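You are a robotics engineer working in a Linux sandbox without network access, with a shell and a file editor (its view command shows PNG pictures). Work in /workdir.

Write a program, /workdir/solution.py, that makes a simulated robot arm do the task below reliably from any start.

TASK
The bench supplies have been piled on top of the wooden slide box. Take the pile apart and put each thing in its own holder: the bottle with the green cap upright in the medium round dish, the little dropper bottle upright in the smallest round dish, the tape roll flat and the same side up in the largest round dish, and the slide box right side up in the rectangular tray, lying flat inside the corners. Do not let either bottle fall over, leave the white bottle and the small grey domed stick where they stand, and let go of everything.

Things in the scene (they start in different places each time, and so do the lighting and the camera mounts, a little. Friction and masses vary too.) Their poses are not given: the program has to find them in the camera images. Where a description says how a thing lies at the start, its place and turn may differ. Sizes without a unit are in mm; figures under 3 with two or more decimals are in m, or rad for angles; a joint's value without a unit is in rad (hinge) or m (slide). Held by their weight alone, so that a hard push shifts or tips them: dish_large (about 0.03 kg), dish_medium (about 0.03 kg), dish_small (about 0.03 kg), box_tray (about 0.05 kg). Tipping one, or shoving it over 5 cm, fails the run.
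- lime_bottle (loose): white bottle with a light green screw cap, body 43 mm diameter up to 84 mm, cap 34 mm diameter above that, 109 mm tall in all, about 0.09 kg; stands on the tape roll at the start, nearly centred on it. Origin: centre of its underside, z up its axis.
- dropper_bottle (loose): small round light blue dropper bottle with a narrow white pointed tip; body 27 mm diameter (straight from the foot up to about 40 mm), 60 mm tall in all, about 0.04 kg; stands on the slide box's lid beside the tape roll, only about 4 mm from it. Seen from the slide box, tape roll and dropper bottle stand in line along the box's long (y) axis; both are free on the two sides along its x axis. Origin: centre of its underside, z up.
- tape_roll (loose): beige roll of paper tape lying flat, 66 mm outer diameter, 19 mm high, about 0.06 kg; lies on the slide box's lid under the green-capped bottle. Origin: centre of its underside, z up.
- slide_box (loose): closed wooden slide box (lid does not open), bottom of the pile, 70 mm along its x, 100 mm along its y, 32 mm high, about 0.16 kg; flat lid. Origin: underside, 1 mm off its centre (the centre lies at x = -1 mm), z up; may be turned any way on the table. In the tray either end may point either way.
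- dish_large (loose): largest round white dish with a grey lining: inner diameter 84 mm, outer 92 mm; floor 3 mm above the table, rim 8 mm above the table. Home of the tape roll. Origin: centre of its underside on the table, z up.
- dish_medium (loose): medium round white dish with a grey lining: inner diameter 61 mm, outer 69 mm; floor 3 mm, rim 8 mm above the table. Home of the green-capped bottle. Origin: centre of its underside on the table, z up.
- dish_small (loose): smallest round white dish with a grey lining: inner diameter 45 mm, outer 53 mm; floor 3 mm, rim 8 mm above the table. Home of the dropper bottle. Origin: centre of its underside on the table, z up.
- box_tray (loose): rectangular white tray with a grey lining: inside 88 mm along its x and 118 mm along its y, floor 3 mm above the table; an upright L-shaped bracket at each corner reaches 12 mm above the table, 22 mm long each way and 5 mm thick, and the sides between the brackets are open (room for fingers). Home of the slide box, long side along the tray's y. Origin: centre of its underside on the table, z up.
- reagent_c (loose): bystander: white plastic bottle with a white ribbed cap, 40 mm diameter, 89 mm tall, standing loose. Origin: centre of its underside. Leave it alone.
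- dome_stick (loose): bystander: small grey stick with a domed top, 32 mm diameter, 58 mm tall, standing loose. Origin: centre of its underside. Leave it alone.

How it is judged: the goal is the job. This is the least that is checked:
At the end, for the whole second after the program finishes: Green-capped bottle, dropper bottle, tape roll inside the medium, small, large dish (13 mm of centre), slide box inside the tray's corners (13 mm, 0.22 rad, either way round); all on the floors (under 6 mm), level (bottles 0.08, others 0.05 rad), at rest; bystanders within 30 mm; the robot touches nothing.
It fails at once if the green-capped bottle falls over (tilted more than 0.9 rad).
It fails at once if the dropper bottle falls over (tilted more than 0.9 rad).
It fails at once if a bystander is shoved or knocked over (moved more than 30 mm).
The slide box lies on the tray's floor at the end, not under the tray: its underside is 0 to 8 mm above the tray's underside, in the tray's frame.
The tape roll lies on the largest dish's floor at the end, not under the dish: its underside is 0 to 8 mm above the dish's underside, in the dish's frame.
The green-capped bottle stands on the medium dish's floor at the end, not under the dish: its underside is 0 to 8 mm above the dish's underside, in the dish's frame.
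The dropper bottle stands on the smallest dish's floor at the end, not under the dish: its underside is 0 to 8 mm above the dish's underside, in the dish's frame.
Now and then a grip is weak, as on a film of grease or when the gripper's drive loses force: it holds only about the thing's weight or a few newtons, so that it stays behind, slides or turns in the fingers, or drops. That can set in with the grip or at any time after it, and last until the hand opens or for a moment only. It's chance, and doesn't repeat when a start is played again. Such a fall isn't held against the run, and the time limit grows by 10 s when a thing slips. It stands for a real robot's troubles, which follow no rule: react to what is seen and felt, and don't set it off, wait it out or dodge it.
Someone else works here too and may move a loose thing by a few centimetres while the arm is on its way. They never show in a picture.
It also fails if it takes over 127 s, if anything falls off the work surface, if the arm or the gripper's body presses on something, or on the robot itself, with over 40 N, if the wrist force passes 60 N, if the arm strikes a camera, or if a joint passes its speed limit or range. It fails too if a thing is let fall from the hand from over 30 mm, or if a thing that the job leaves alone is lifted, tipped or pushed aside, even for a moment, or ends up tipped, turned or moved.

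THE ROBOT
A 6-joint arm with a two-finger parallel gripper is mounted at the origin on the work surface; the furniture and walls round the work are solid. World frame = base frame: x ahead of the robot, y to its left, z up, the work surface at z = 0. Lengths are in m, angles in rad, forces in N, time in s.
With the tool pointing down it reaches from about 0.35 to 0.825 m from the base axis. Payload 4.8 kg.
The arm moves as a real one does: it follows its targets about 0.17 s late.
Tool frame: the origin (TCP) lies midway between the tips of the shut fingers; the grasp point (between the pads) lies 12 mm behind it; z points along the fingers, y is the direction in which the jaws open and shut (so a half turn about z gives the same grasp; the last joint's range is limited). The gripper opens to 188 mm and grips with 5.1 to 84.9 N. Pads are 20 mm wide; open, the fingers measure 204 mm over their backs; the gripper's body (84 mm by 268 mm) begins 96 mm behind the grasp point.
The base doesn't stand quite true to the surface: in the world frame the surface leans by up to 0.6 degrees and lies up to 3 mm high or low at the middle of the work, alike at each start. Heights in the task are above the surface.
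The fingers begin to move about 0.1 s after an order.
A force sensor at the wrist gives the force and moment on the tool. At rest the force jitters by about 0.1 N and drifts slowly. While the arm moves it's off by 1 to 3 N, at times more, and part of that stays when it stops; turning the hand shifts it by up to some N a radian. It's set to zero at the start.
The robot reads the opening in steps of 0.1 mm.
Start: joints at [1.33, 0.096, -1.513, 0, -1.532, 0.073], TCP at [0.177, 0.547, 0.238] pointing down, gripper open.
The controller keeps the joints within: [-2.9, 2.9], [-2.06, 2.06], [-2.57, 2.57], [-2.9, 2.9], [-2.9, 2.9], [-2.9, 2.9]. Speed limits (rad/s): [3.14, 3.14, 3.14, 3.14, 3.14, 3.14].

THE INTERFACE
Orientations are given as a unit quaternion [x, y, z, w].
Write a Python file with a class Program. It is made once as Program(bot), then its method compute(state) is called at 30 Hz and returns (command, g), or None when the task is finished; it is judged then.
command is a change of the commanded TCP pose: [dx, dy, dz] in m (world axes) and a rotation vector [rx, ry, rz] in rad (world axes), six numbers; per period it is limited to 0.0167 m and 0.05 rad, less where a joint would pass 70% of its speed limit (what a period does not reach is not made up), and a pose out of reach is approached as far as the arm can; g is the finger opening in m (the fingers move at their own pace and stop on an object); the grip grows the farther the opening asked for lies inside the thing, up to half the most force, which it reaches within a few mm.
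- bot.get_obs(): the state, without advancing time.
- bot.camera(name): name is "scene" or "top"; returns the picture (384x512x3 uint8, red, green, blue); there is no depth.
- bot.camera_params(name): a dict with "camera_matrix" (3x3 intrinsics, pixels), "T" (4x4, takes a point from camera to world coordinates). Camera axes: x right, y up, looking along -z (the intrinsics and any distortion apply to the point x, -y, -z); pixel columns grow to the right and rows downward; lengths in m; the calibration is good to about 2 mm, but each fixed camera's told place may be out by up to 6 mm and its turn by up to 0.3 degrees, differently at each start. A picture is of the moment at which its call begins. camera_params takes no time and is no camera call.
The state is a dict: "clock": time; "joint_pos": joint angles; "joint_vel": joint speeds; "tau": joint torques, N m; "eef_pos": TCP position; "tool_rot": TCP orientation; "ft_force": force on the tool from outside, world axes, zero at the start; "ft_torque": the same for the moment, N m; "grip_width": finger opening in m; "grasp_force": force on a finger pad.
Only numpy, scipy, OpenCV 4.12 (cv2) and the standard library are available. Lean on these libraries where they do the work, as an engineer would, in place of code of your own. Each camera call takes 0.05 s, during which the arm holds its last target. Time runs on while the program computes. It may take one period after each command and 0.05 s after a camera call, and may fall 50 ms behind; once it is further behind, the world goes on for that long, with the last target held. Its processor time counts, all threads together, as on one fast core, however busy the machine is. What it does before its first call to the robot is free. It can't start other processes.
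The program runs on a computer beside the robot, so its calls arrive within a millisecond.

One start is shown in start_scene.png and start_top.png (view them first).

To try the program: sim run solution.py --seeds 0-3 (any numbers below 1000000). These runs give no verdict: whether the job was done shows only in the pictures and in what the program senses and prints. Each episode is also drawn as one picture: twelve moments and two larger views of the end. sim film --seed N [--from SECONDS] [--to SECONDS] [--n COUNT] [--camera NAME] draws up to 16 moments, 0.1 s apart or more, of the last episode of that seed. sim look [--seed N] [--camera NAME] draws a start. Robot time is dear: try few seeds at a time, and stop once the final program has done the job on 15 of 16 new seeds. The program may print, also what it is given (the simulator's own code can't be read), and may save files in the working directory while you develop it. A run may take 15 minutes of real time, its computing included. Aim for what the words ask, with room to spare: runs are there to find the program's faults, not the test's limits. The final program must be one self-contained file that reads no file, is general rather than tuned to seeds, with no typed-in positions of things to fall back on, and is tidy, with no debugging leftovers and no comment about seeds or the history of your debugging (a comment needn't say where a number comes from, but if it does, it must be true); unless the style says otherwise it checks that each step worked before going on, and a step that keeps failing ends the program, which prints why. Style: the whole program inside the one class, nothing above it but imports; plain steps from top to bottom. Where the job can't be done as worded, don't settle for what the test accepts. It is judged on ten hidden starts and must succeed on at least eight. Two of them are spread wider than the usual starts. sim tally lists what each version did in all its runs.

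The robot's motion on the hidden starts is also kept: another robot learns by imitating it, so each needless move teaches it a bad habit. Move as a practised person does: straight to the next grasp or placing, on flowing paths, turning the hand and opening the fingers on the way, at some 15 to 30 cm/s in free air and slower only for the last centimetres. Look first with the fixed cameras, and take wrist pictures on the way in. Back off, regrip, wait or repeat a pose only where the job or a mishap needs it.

View /workdir/start_scene.png

View /workdir/start_top.png

```bash
cd /workdir; ls -la; sim --help; sim run --help; sim look --help; sim film --help; python3 -c "import numpy,scipy,cv2;print(numpy.__version__,scipy.__version__,cv2.__version__)"; nproc
```

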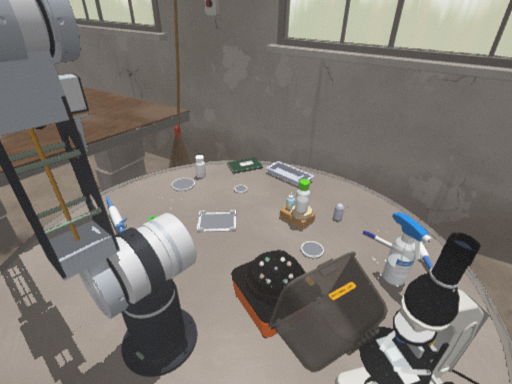

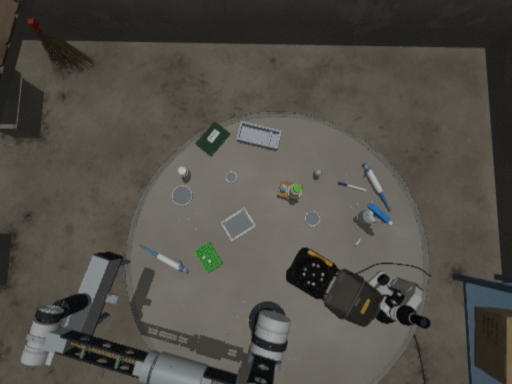

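```text
total 580
drwxr-xr-x  3 agent agent   4096 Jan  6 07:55 .
drwxr-xr-x 23 root  root    4096 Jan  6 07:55 ..
drwxr-xr-x  2 agent agent   4096 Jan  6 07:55 pics
-rw-r--r--  1 agent agent 323860 Jan  1  1970 start_scene.png
-rw-r--r--  1 agent agent 251070 Jan  1  1970 start_top.png
usage: sim [-h] {run,look,film,tally} ...

positional arguments:
  {run,look,film,tally}

options:
  -h, --help            show this help message and exit
usage: sim run [-h] [--seeds SEEDS] [--film] program

positional arguments:
  program

options:
  -h, --help     show this help message and exit
  --seeds SEEDS
  --film
usage: sim look [-h] [--seed SEED] [--camera CAMERA]

options:
  -h, --help       show this help message and exit
  --seed SEED
  --camera CAMERA
usage: sim film [-h] [--seed SEED] [--from START] [--to STOP] [--n N]
                [--camera CAMERA]

options:
  -h, --help       show this help message and exit
  --seed SEED
  --from START
  --to STOP
  --n N
  --camera CAMERA
2.3.5 1.16.1 4.12.0
4
```

```bash
cd /workdir; mkdir -p data; cat > grab.py <<'E'
import numpy as np, cv2, pickle, os, time
class Program:
    def __init__(s,bot):
        s.bot=bot
    def compute(s,st):
        b=s.bot
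        d={'st':st}
        for n in('scene','top'):
            d[n]=[b.camera(n) for _ in range(2)]; d[n+'_p']=b.camera_params(n)
        k=len(os.listdir('/workdir/data'))
        pickle.dump(d,open('/workdir/data/g%03d.pkl'%k,'wb'))
        print(k,st,d['scene_p'],d['top_p'])
        return None
E
time sim run grab.py --seeds 0-1; ls data pics; sim tally
```

```text
seed 0: ran (1.5 s)
  peaks (forces smoothed over 0.04 s; joint_speed as a share of its limit): {'wrist_N': 0.06, 'joint_speed': 0.0}
  printed:
    1 {'clock': 0.0, 'joint_pos': array([ 1.32926851,  0.10126076, -1.51324976,  0.00471899, -1.52942752,
            0.07327386]), 'joint_vel': array([ 1.46982830e-03, -6.06737201e-04, -1.39854791e-03, -6.69020903e-04,
           -1.69907460e-03,  6.01381658e-05]), 'tau': array([ 3.96647378e-02, -2.23832750e+01,  2.58215692e+01, -1.26003815e+00,
            5.15424528e-02,  7.22048035e-03]), 'eef_pos': array([0.17636514, 0.54809605, 0.23534371]), 'tool_rot': array([ 0.8092619 ,  0.58744212, -0.0024169 , -0.00104447]), 'ft_force': array([0., 0., 0.]), 'ft_torque': array([-5.96104458e-05, -8.38738016e-04,  5.07361349e-04]), 'grasp_force': 0.0, 'grip_width': 0.188136} {'camera_matrix': array([[310.99383102,   0.        , 258.34336247],
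           [  0.        , 310.99383102, 192.97432223],
           [  0.        ,   0.        ,   1.        ]]), 'T': array([[ 0.46471695,  0.51034062, -0.72359561, -0.26253146],
           [-0.88525725,  0.25032518, -0.39199096, -0.37395098],
           [-0.01891471,  0.8227331 ,  0.56811308,  0.66686749],
           [ 0.        ,  0.        ,  0.        ,  1.        ]])} {'camera_matrix': array([[311.80870192,   0.        , 259.39150428],
           [  0.        , 311.80870192, 195.84320979],
           [  0.        ,   0.        ,   1.        ]]), 'T': array([[ 0.00265352,  0.99293744, -0.11860948,  0.37898556],
           [-0.99992611,  0.00404173,  0.011465  ,  0.09052171],
           [ 0.01186342,  0.11857029,  0.99287479,  1.36894173],
           [ 0.        ,  0.        ,  0.        ,  1.        ]])}
seed 1: ran (1.5 s)
  peaks (forces smoothed over 0.04 s; joint_speed as a share of its limit): {'wrist_N': 0.06, 'joint_speed': 0.0}
  printed:
    0 {'clock': 0.0, 'joint_pos': array([ 1.32928497,  0.10127584, -1.5132727 ,  0.00470262, -1.52942287,
            0.07331739]), 'joint_vel': array([-1.60493716e-05,  4.40702931e-04, -1.08163581e-03,  1.35822343e-04,
            2.43565916e-03,  1.93497456e-03]), 'tau': array([ 4.35227521e-02, -2.24066044e+01,  2.58303746e+01, -1.25739607e+00,
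            7.12020354e-02,  1.66715604e-02]), 'eef_pos': array([0.17636022, 0.54809032, 0.2353236 ]), 'tool_rot': array([ 0.80926967,  0.58743141, -0.0024244 , -0.00102738]), 'ft_force': array([0., 0., 0.]), 'ft_torque': array([0.00972145, 0.00648059, 0.00366315]), 'grasp_force': 0.0, 'grip_width': 0.188136} {'camera_matrix': array([[310.99383102,   0.        , 258.34336247],
           [  0.        , 310.99383102, 192.97432223],
           [  0.        ,   0.        ,   1.        ]]), 'T': array([[ 0.47800545,  0.49216641, -0.7275184 , -0.2463601 ],
           [-0.87834471,  0.27219259, -0.39296534, -0.35554046],
           [ 0.00462077,  0.82685151,  0.5624013 ,  0.66935162],
           [ 0.        ,  0.        ,  0.        ,  1.        ]])} {'camera_matrix': array([[311.80870192,   0.        , 259.39150428],
           [  0.        , 311.80870192, 195.84320979],
           [  0.        ,   0.        ,   1.        ]]), 'T': array([[-0.01923598,  0.99537405, -0.09413012,  0.37876134],
           [-0.99970619, -0.01775972,  0.01649594,  0.07978695],
           [ 0.0147479 ,  0.09441978,  0.99542323,  1.36456477],
           [ 0.        ,  0.        ,  0.        ,  1.        ]])}
2 run
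data:
g000.pkl
g001.pkl

pics:
version 1, grab.py: 2 runs, on seeds 0-1; peak wrist force 0 N, highest fall 0 mm, largest shift of a thing to be left alone 0 mm
The program as it stands hasn't run.

real	0m6.321s
user	0m0.032s
sys	0m0.000s
```

```bash
cd /workdir; sed -i "s/k=len(os.listdir('\/workdir\/data'))/k=int(abs(d['top_p']['T'][0,3])*1e7)%100000/; s/g%03d/g%05d/; s/print(k,.*/print(k)/" grab.py; rm data/*; time sim run grab.py --seeds 0-23 | grep -v -e peaks -e printed | paste - - > map.txt; cat map.txt; ls pics
```

```text
seed 0: ran (1.5 s)	    89855
seed 1: ran (1.5 s)	    87613
seed 2: ran (1.5 s)	    50362
seed 3: ran (1.5 s)	    2859
seed 4: ran (1.5 s)	    9510
seed 5: ran (1.5 s)	    53732
seed 6: ran (1.5 s)	    31534
seed 7: ran (1.5 s)	    809
seed 8: ran (1.5 s)	    42440
seed 9: ran (1.5 s)	    29743
seed 10: ran (1.5 s)	    79854
seed 11: ran (1.5 s)	    62883
seed 12: ran (1.5 s)	    99633
seed 13: ran (1.5 s)	    91299
seed 14: ran (1.5 s)	    51162
seed 15: ran (1.5 s)	    88787
seed 16: ran (1.5 s)	    28280
seed 17: ran (1.5 s)	    60380
seed 18: ran (1.5 s)	    98836
seed 19: ran (1.5 s)	    3966
seed 20: ran (1.5 s)	    54008
seed 21: ran (1.5 s)	    79565
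seed 22: ran (1.5 s)	    13477
seed 23: ran (1.5 s)	    22659
24 run	

real	0m32.057s
user	0m0.034s
sys	0m0.008s
```

```bash
cd /workdir; awk '{gsub(":","",$2); printf "mv data/g%05d.pkl data/s%d.pkl\n",$NF,$2}' map.txt | sh; ls data
cat > util.py <<'E'
import numpy as np, cv2, pickle
def load(s): return pickle.load(open(f'/workdir/data/s{s}.pkl','rb'))
def proj(p,X):
    T=p['T'];K=p['camera_matrix']
    c=(np.asarray(X,float)-T[:3,3])@T[:3,:3]
    return np.stack([K[0,2]+K[0,0]*c[...,0]/-c[...,2],K[1,2]+K[1,1]*c[...,1]/c[...,2]],-1)
def save(n,im): cv2.imwrite(n,cv2.cvtColor(im,cv2.COLOR_RGB2BGR))
E
python3 - <<'E'
from util import *
for cam,(x0,y0,w,h) in (('top',(140,110,250,180)),('scene',(140,130,250,180))):
  for k in range(2):
    ims=[cv2.resize(load(s)[cam][0][y0:y0+h,x0:x0+w],None,fx=2,fy=2,interpolation=cv2.INTER_CUBIC) for s in range(12*k,12*k+12)]
    save(f'm_{cam}{k}.png',np.vstack([np.hstack(ims[i*3:i*3+3]) for i in range(4)]))
d=load(0); print((d['top'][0].astype(float)-d['top'][1]).std(),(d['scene'][0].astype(float)-d['scene'][1]).std())
E
```

View /workdir/m_top0.png

View /workdir/m_scene0.png

```text
s0.pkl
s1.pkl
s10.pkl
s11.pkl
s12.pkl
s13.pkl
s14.pkl
s15.pkl
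s16.pkl
s17.pkl
s18.pkl
s19.pkl
s2.pkl
s20.pkl
s21.pkl
s22.pkl
s23.pkl
s3.pkl
s4.pkl
s5.pkl
s6.pkl
s7.pkl
s8.pkl
s9.pkl
1.3134831647336274 2.8416105830703824
mv: cannot stat 'data/g00000.pkl': No such file or directory
```

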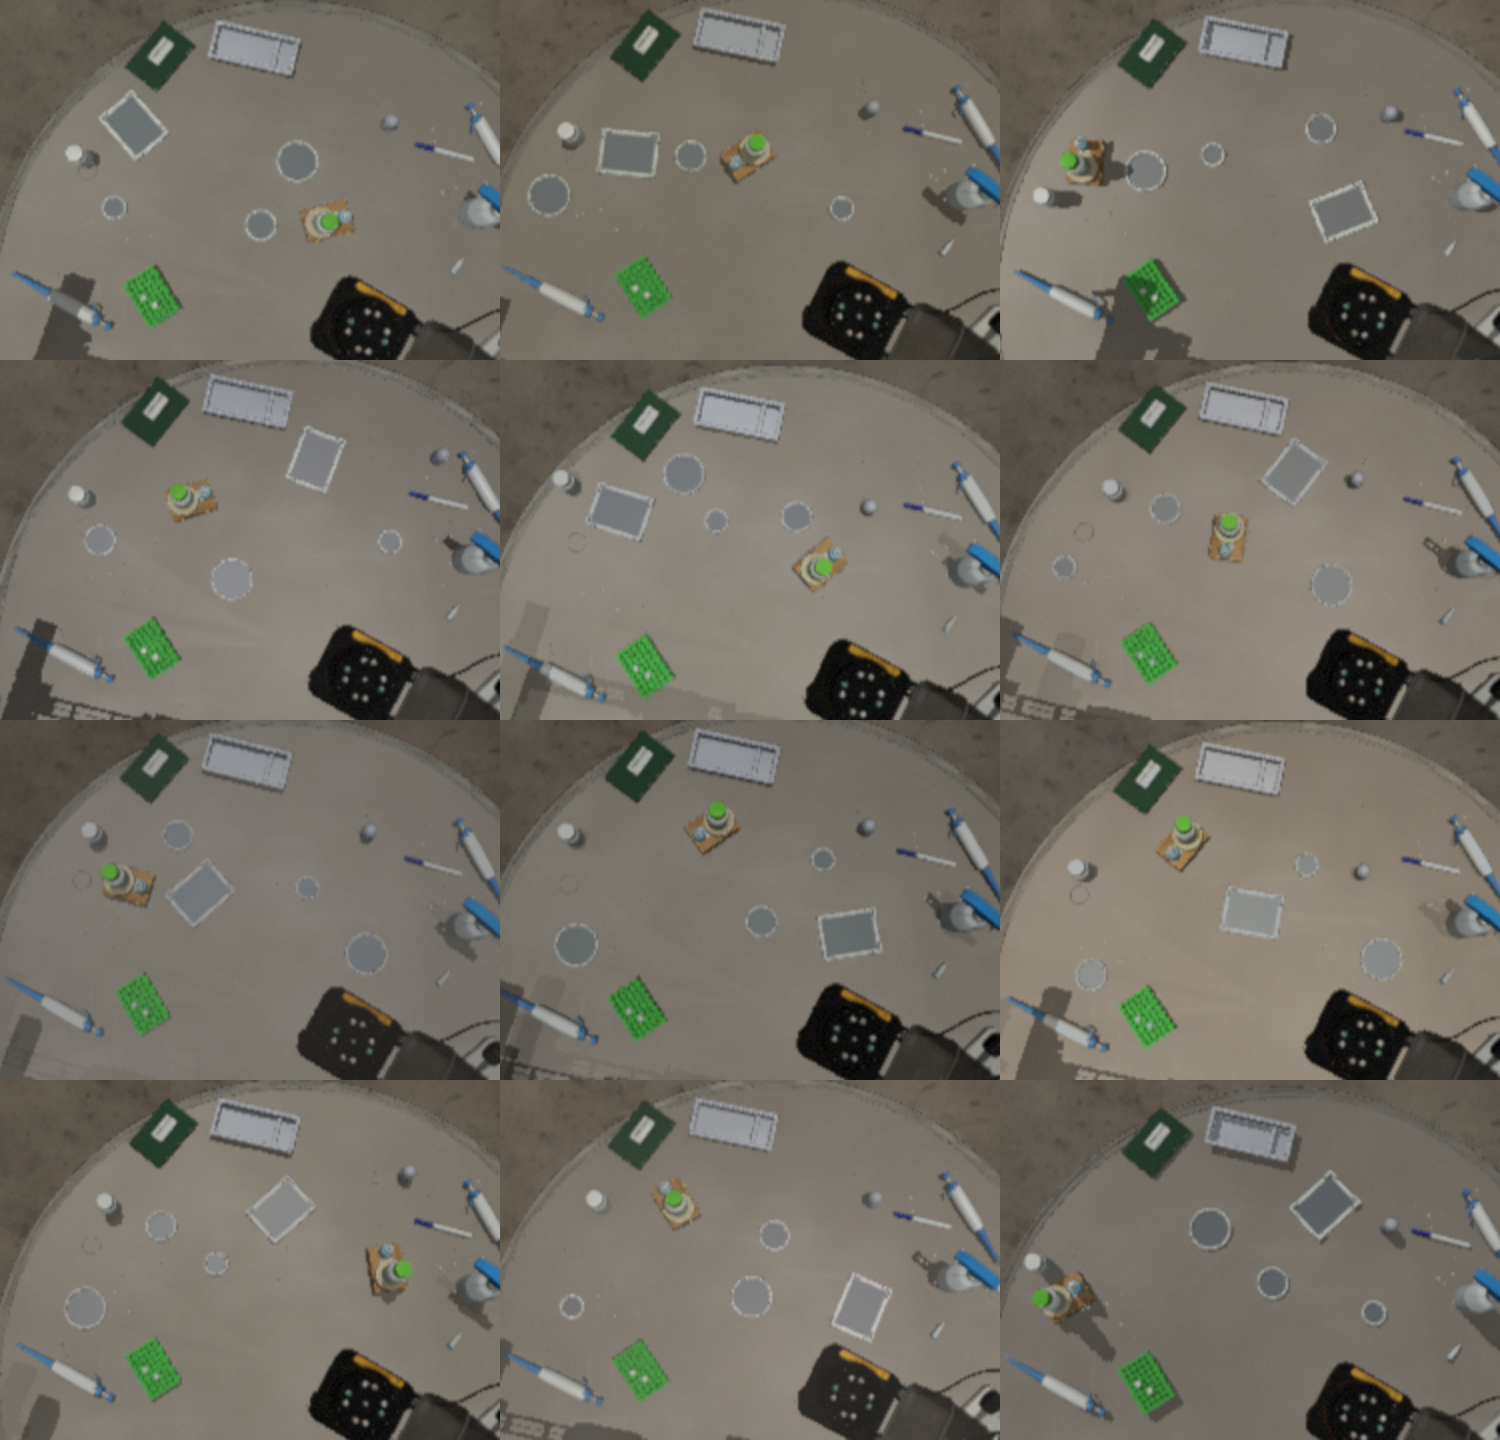

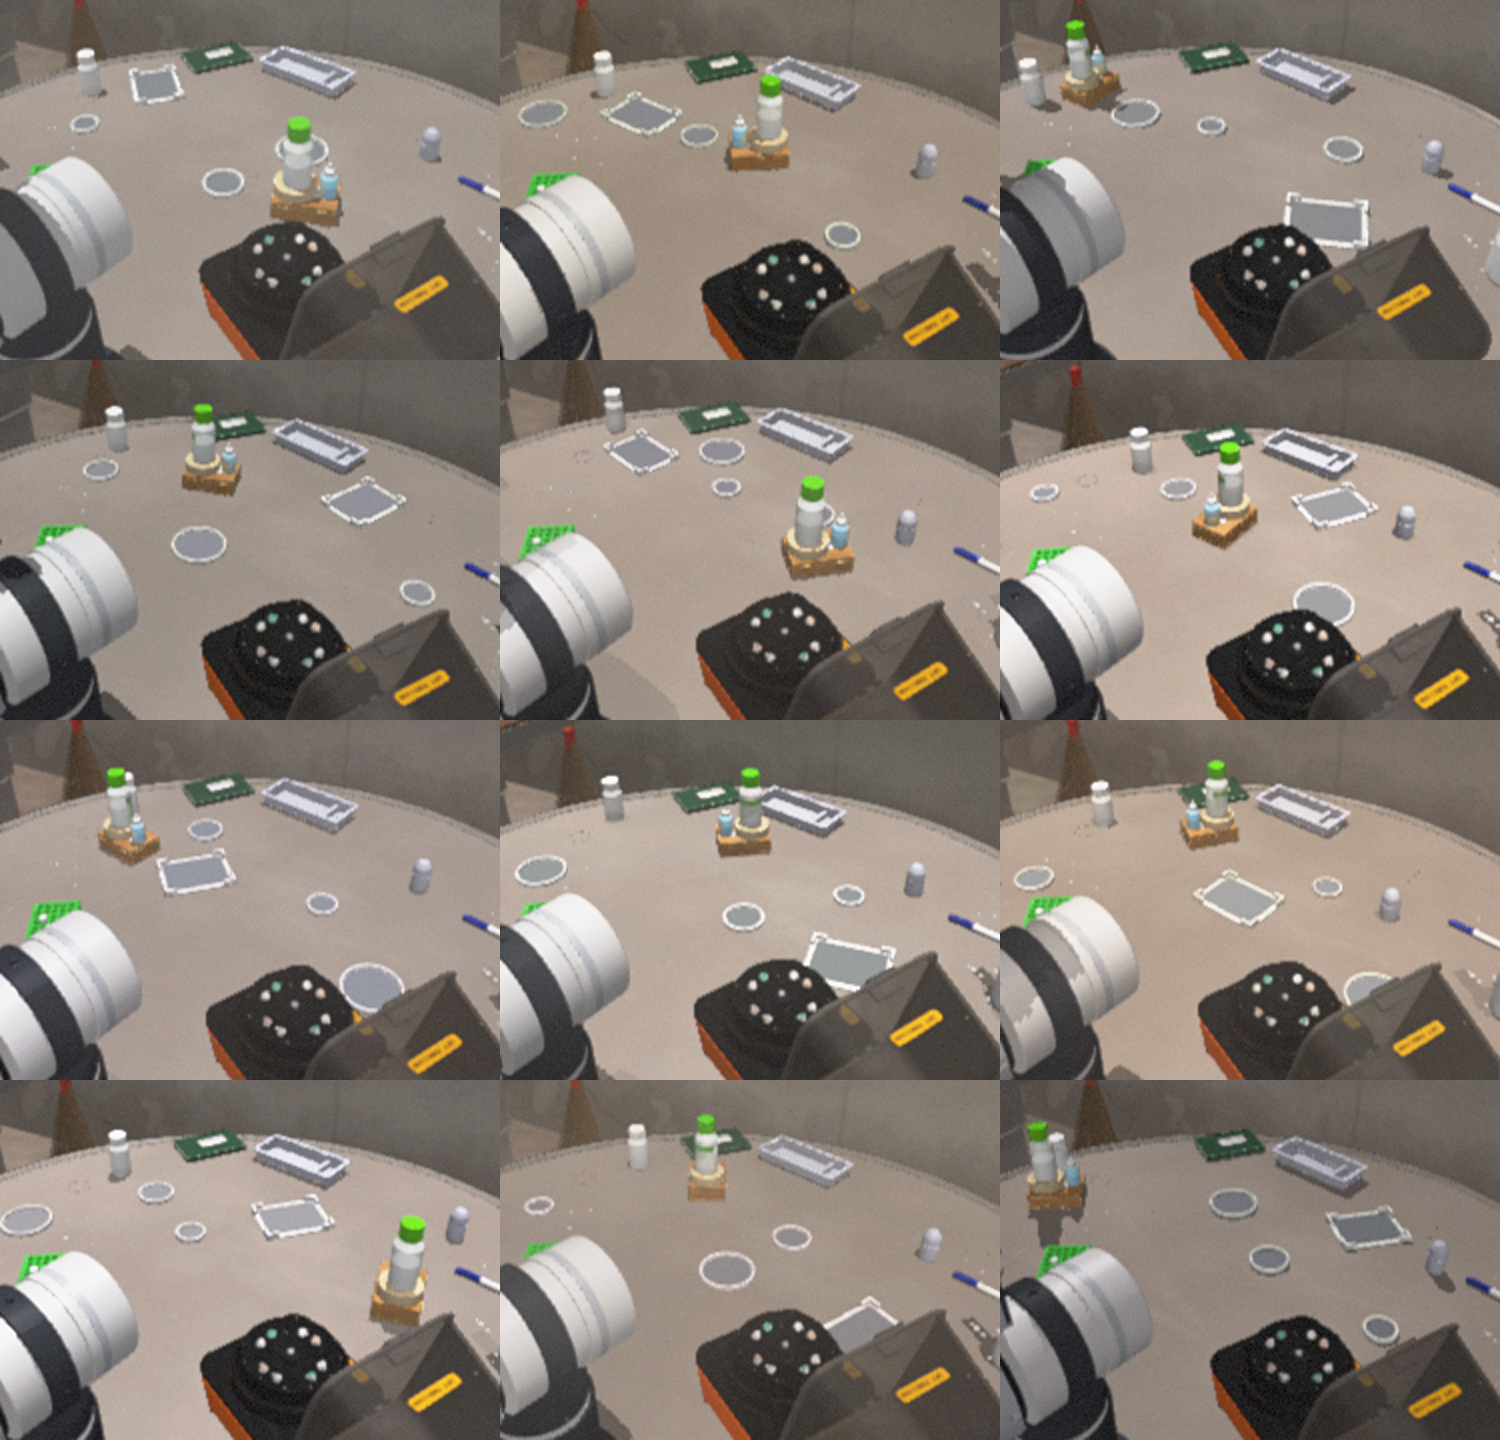

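```bash
cd /workdir; python3 - <<'E'
from util import *
def cap(im):
    h=cv2.cvtColor(im,cv2.COLOR_RGB2HSV)
    m=((h[...,0]>35)&(h[...,0]<54)&(h[...,1]>130)&(h[...,2]>70)).astype(np.uint8)
    n,l,s,c=cv2.connectedComponentsWithStats(m); i=1+np.argmax(s[1:,4]); return c[i]
rows=[]
for cam in('top','scene'):
    ims=[]
    for s in range(12):
        d=load(s); im=np.mean(d[cam],0).astype(np.uint8); c=cap(im).astype(int)
        if cam=='top': x,y=c[0]-24,c[1]-24; w=48
        else: x,y=c[0]-32,c[1]-12; w=64
        ims.append(cv2.resize(im[y:y+w,x:x+w],(384,384),interpolation=cv2.INTER_NEAREST))
    save(f'z_{cam}.png',np.vstack([np.hstack(ims[i*4:i*4+4]) for i in range(3)]))
# rectified
ims=[]
for s in range(12,24):
    d=load(s); X,Y=np.meshgrid(np.arange(.95,.15,-.0025),np.arange(.6,-.6,-.0025),indexing='ij')
    uv=proj(d['top_p'],np.stack([X,Y,0*X],-1)).astype(np.float32)
    im=cv2.remap(d['top'][0],uv[...,0],uv[...,1],cv2.INTER_CUBIC)
    for r in (.35,.825): cv2.circle(im,(240,380),int(r/.0025),(255,0,0),1)
    ims.append(im)
save('rect.png',np.vstack([np.hstack(ims[i*3:i*3+3]) for i in range(4)]))
E
```

View /workdir/z_top.png

View /workdir/z_scene.png

View /workdir/rect.png

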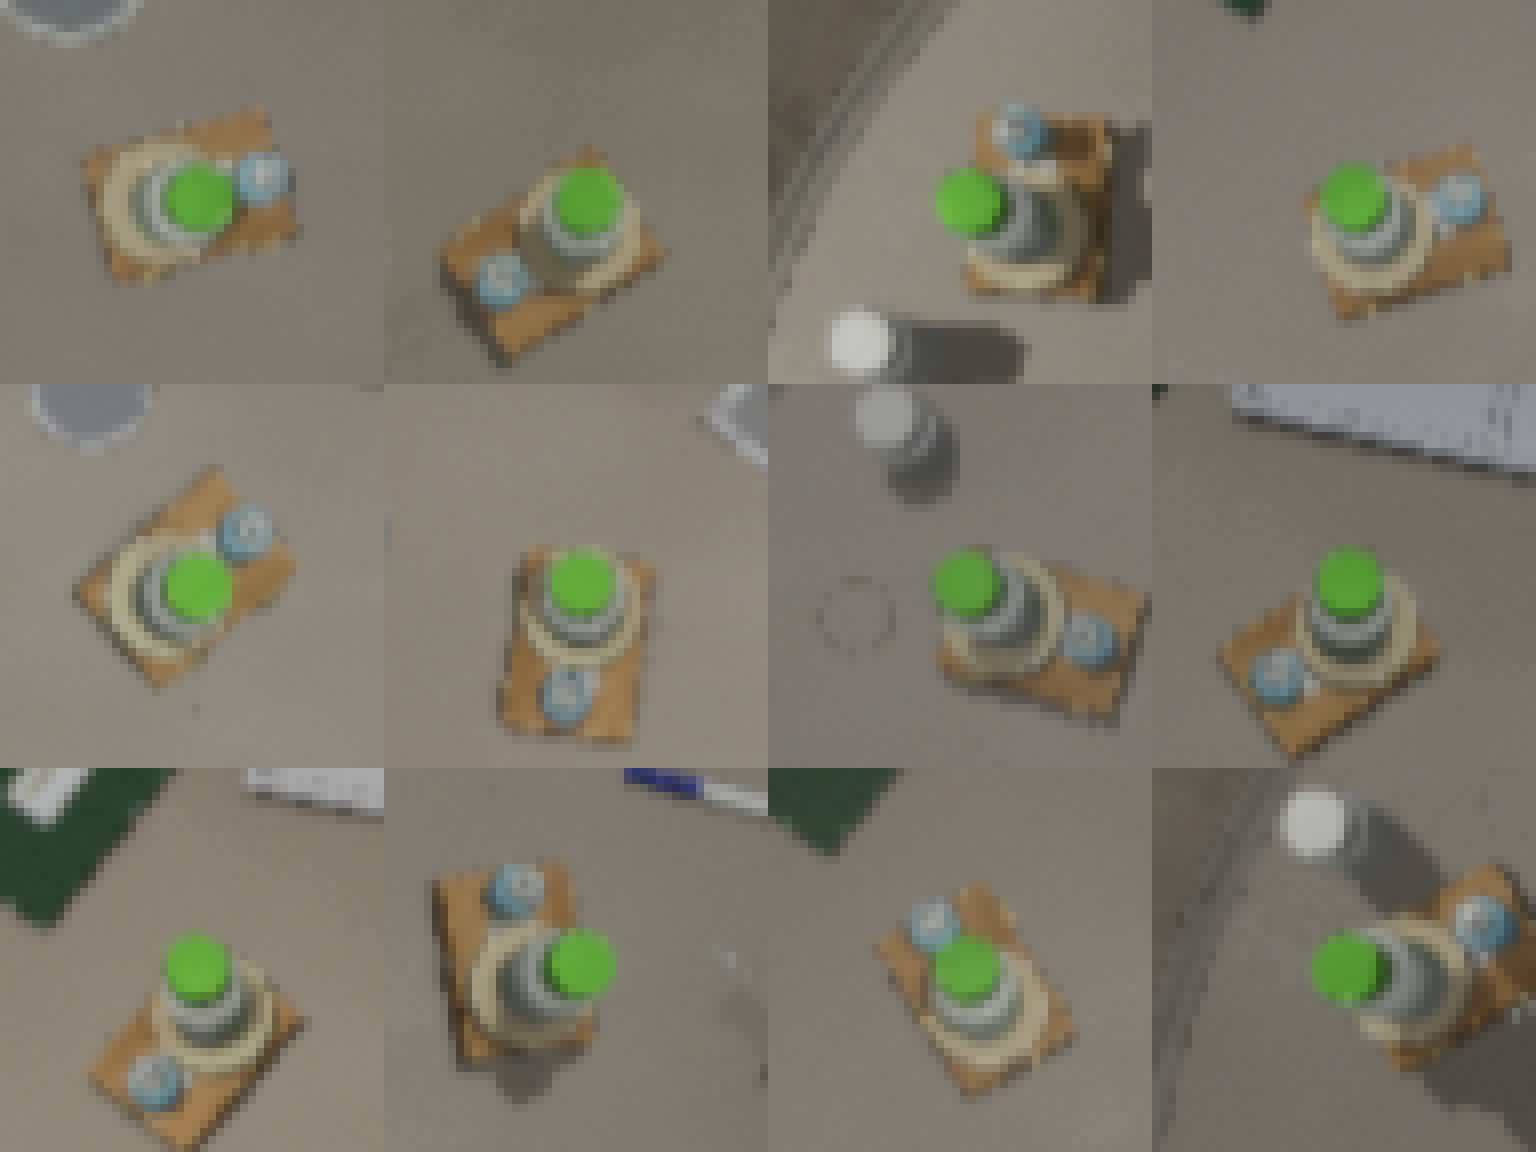

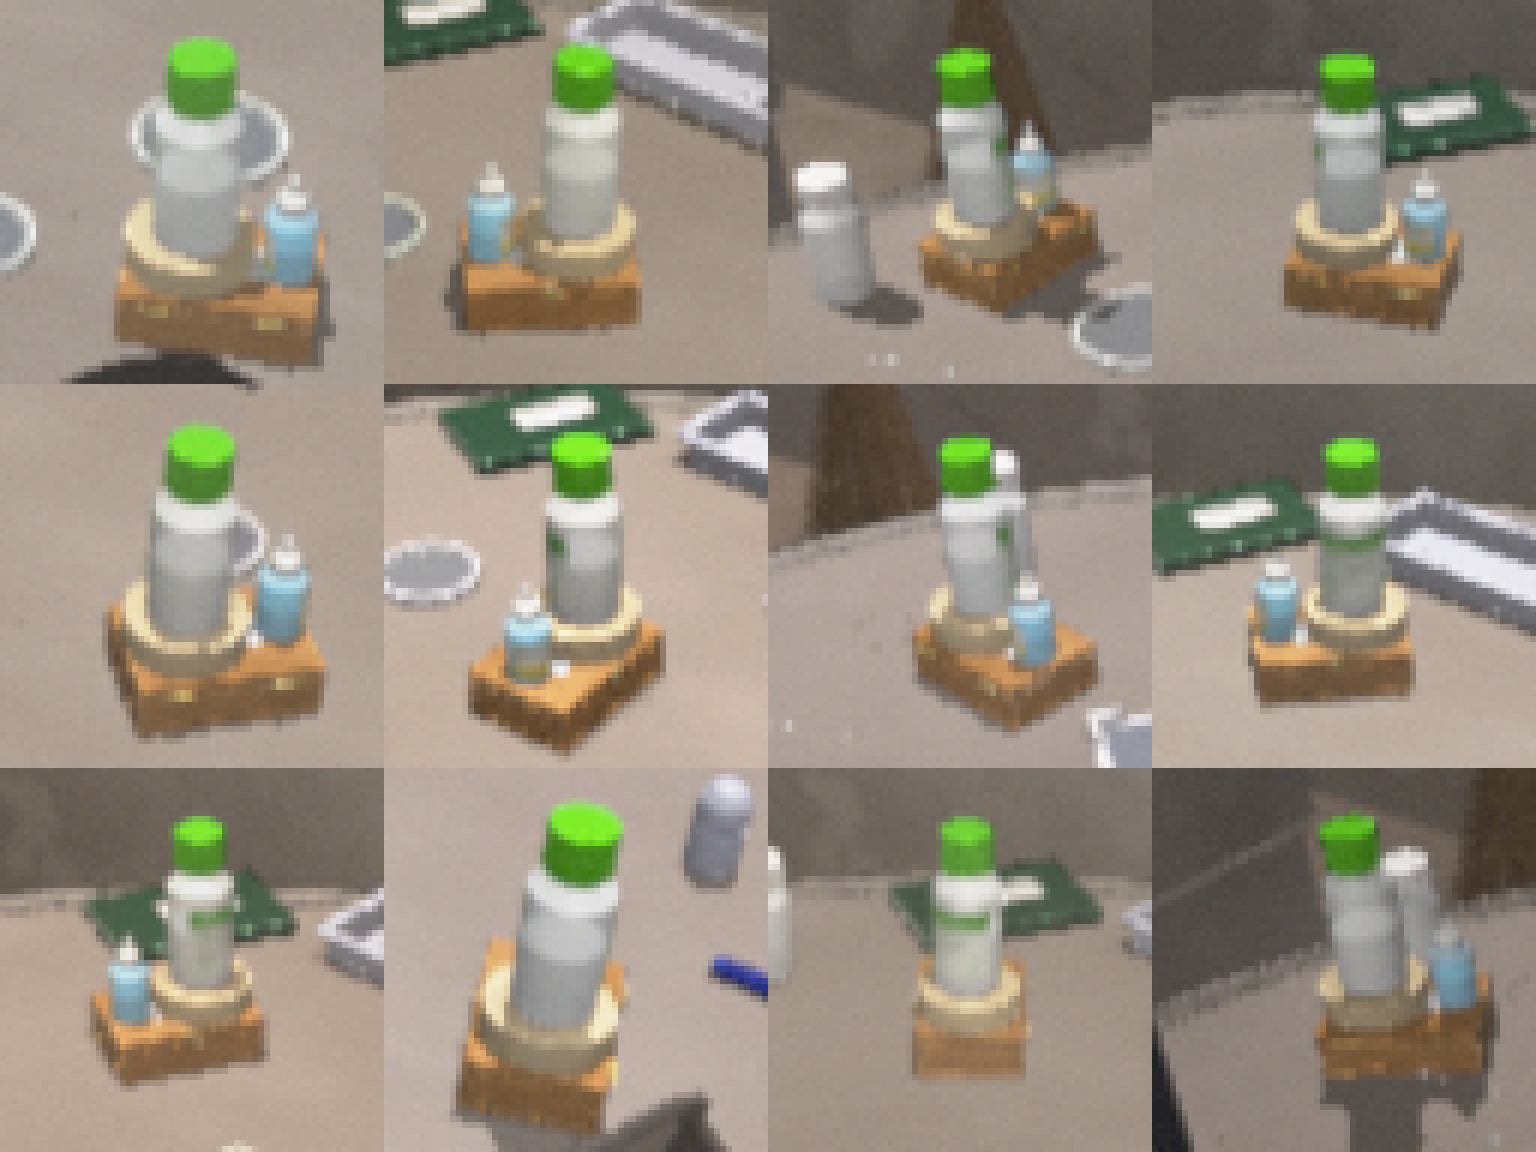

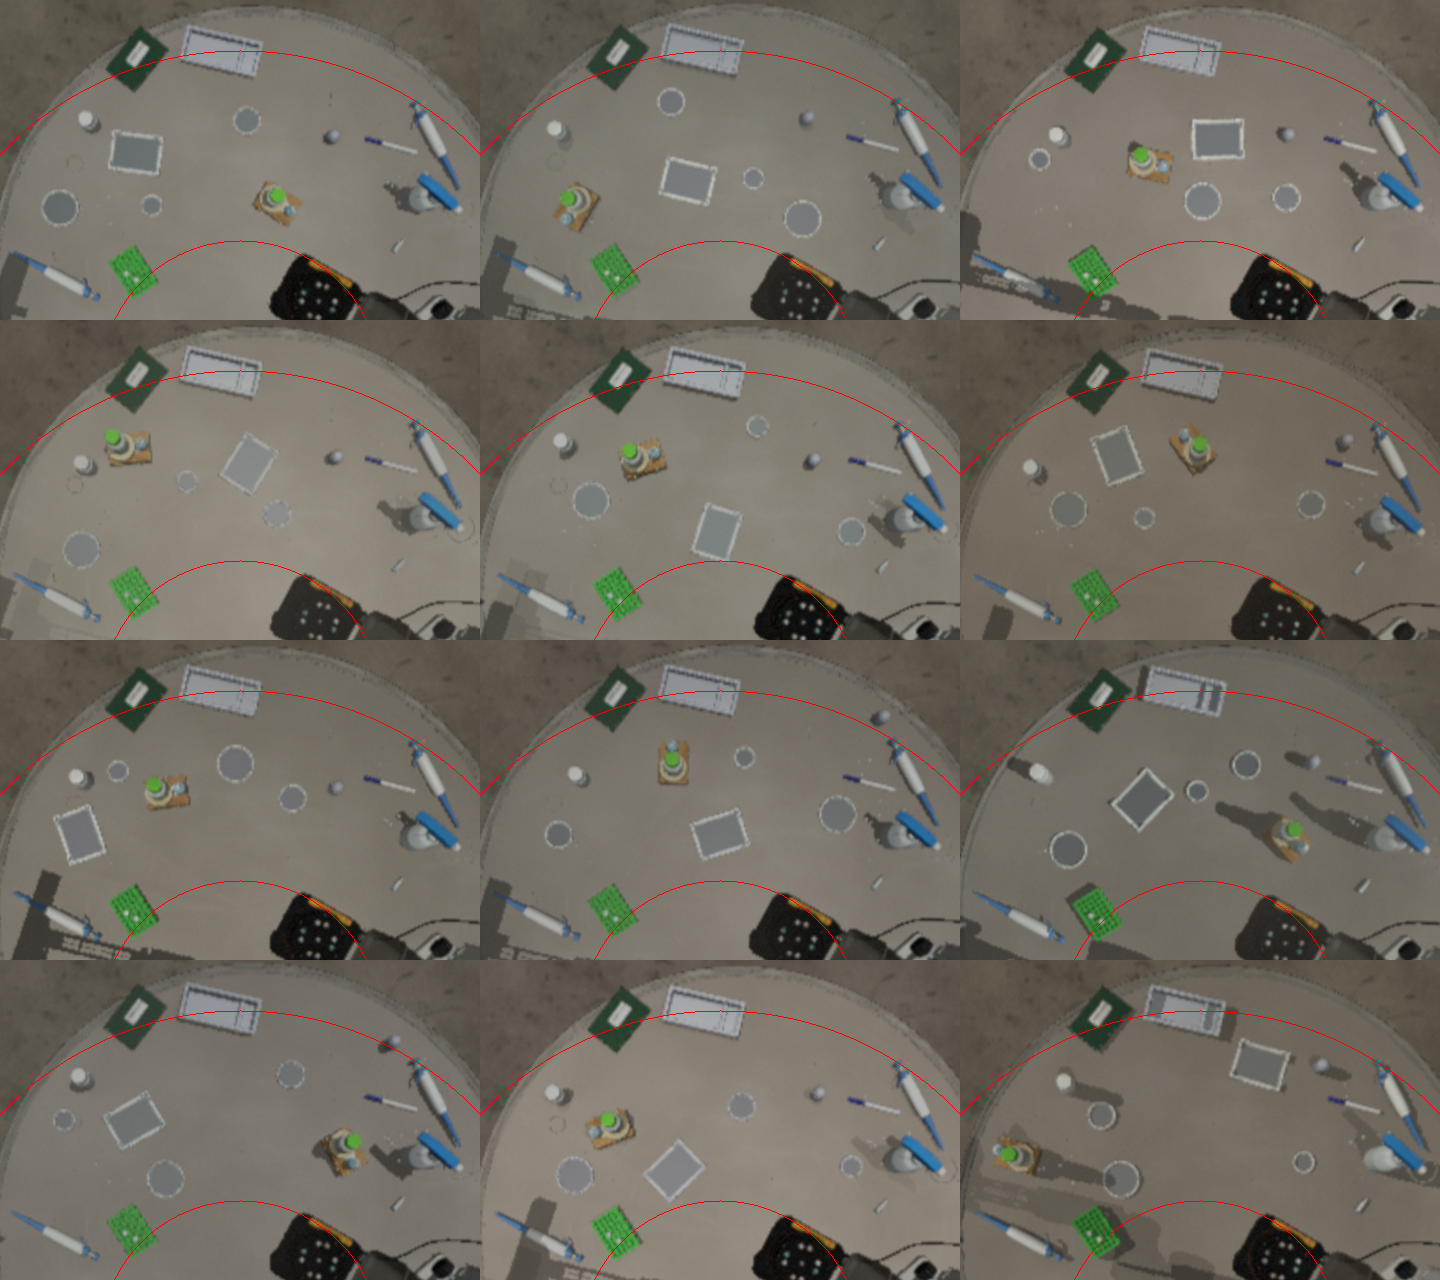

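```bash
cd /workdir; cat > exp1.py <<'E'
import numpy as np, cv2, pickle
from scipy.spatial.transform import Rotation as R
class Program:
    def __init__(s,bot):
        s.bot=bot; s.gen=s.run(); s.log=[]; s.pics=[]; s.g=0.08
    def compute(s,st):
        s.st=st
        c=next(s.gen,None)
        if c is None:
            pickle.dump((s.log,s.pics),open('/workdir/data/exp1.pkl','wb')); return None
        s.log.append((st,s.p.copy(),s.g))
        return c,s.g
    def step(s,p,r):
        d=np.r_[p-s.p,(r*s.r.inv()).as_rotvec()]; s.p=p; s.r=r; return d
    def go(s,p,yaw,v=0.25):
        p=np.array(p,float); r=R.from_euler('z',yaw)*R.from_euler('x',np.pi)
        p0,r0=s.p,s.r; w=(r*r0.inv()).as_rotvec()
        n=int(30*1.5*max(np.linalg.norm(p-p0)/v,np.linalg.norm(w)/1.2))+2
        for i in range(1,n+1):
            u=i/n;u=u*u*(3-2*u); yield s.step(p0+u*(p-p0),R.from_rotvec(u*w)*r0)
    def wait(s,n):
        for i in range(n): yield np.zeros(6)
    def snap(s):
        yield from s.wait(14)
        d={'st':s.bot.get_obs()}
        for n in('scene','top'): d[n]=s.bot.camera(n); d[n+'_p']=s.bot.camera_params(n)
        s.pics.append(d); print(np.round(s.p,4),np.round(d['st']['eef_pos'],4),np.round(d['st']['joint_pos'],2),np.round(d['st']['ft_force'],2))
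    def touch(s,x,y,yaw):
        s.g=0.0
        yield from s.go([x,y,.22],yaw); yield from s.go([x,y,.015],yaw); yield from s.snap()
        f0=s.st['ft_force'][2]
        while s.st['ft_force'][2]-f0<2: yield s.step(s.p-[0,0,.0002],s.r)
        print('touch',s.st['eef_pos'],s.p,s.st['ft_force']); yield from s.wait(8);print('  ',s.st['eef_pos'],s.st['ft_force'])
        yield from s.go([x,y,.22],yaw)
    def run(s):
        s.p=s.st['eef_pos'].copy(); s.r=R.from_quat(s.st['tool_rot'])
        yield from s.snap()
        for p,yaw in (([.45,.3,.22],1.2),([.55,.1,.22],0),([.7,0,.22],-.8),([.5,-.2,.22],-1.57)):
            yield from s.go(p,yaw); yield from s.snap()
        yield from s.touch(.68,-.15,-.8)
        yield from s.touch(.42,.1,0)
        yield from s.touch(.68,.1,1.)
        yield from s.touch(.42,.33,1.5)
        yield from s.touch(.54,-.25,0)
E
sim run exp1.py --seeds 0; ls pics
```

```text
seed 0: ran (52.97 s)
  peaks (forces smoothed over 0.04 s; joint_speed as a share of its limit): {'wrist_N': 10.3, 'joint_speed': 0.34}
  printed:
    [0.1764 0.5481 0.2353] [0.1764 0.5482 0.2354] [ 1.33  0.1  -1.51  0.   -1.53  0.07] [-0.02 -0.12  0.03]
    [0.45 0.3  0.22] [0.4511 0.2988 0.2231] [ 0.66  0.01 -1.64 -0.   -1.5  -0.54] [ 0.25  0.18 -0.28]
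    [0.55 0.1  0.22] [0.551  0.0991 0.2231] [ 0.26  0.06 -1.58 -0.   -1.5   0.26] [ 0.41 -0.54 -0.13]
    [0.7  0.   0.22] [ 0.7014 -0.0019  0.2233] [ 0.06  0.44 -1.14 -0.01 -1.57  0.86] [ 0.   -0.84 -0.03]
    [ 0.5  -0.2   0.22] [ 0.5013 -0.2009  0.2231] [-0.3   0.01 -1.63 -0.   -1.5   1.27] [-0.06 -1.35  0.18]
    [ 0.68  -0.15   0.015] [ 0.6813 -0.1514  0.0185] [-0.16  0.53 -1.41 -0.01 -1.21  0.64] [ 0.15 -0.82  0.06]
    touch [ 0.6812197  -0.15110588  0.00467823] [ 6.8e-01 -1.5e-01 -2.0e-04] [ 0.23503364 -0.81925615  2.52093447]
       [ 0.68121421 -0.1510863   0.00463844] [ 0.18561357 -0.5747093   6.32317153]
    [0.42  0.1   0.015] [0.4211 0.0996 0.0184] [ 0.33 -0.13 -2.16 -0.01 -1.11  0.33] [ 0.92 -0.77 -0.17]
    touch [0.4212146  0.0987862  0.00165832] [ 0.42    0.1    -0.0028] [-0.60391904 -0.44061313  5.09149133]
       [0.42121587 0.09878378 0.00161968] [-2.20849338 -0.48636409 10.00127406]
    [0.68  0.1   0.015] [0.6813 0.0989 0.0185] [ 0.21  0.5  -1.44 -0.   -1.19 -0.8 ] [0.51 0.15 0.11]
    touch [0.68109182 0.0990128  0.00224441] [ 0.68    0.1    -0.0022] [0.07426889 0.31746871 2.3242472 ]
       [0.6810824  0.09900787 0.00216384] [-0.78013374  0.40417633  6.11959463]
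    [0.42  0.33  0.015] [0.4213 0.3288 0.0185] [ 0.74  0.13 -1.9  -0.   -1.1  -0.76] [-0.08  0.16  0.12]
    touch [ 4.21191989e-01  3.28732474e-01 -3.45195040e-04] [ 0.42    0.33   -0.0048] [-1.10411371 -0.02909265  2.90068278]
       [ 0.42118769  0.32872725 -0.00042165] [-2.30551633 -0.29033746  7.75009085]
    [ 0.54  -0.25   0.015] [ 0.5414 -0.2514  0.0185] [-0.36  0.28 -1.73 -0.   -1.13 -0.36] [ 0.46 -0.37  0.1 ]
    touch [ 0.54113741 -0.25128656  0.0054686 ] [ 0.54   -0.25    0.0008] [ 0.42017482 -0.07137501  3.89145026]
       [ 0.54113316 -0.25128807  0.00544267] [0.84694856 0.15089009 7.49899853]
seed 0 drawn, picture: /workdir/pics/film_27_0.png
1 run
film_27_0.png
```

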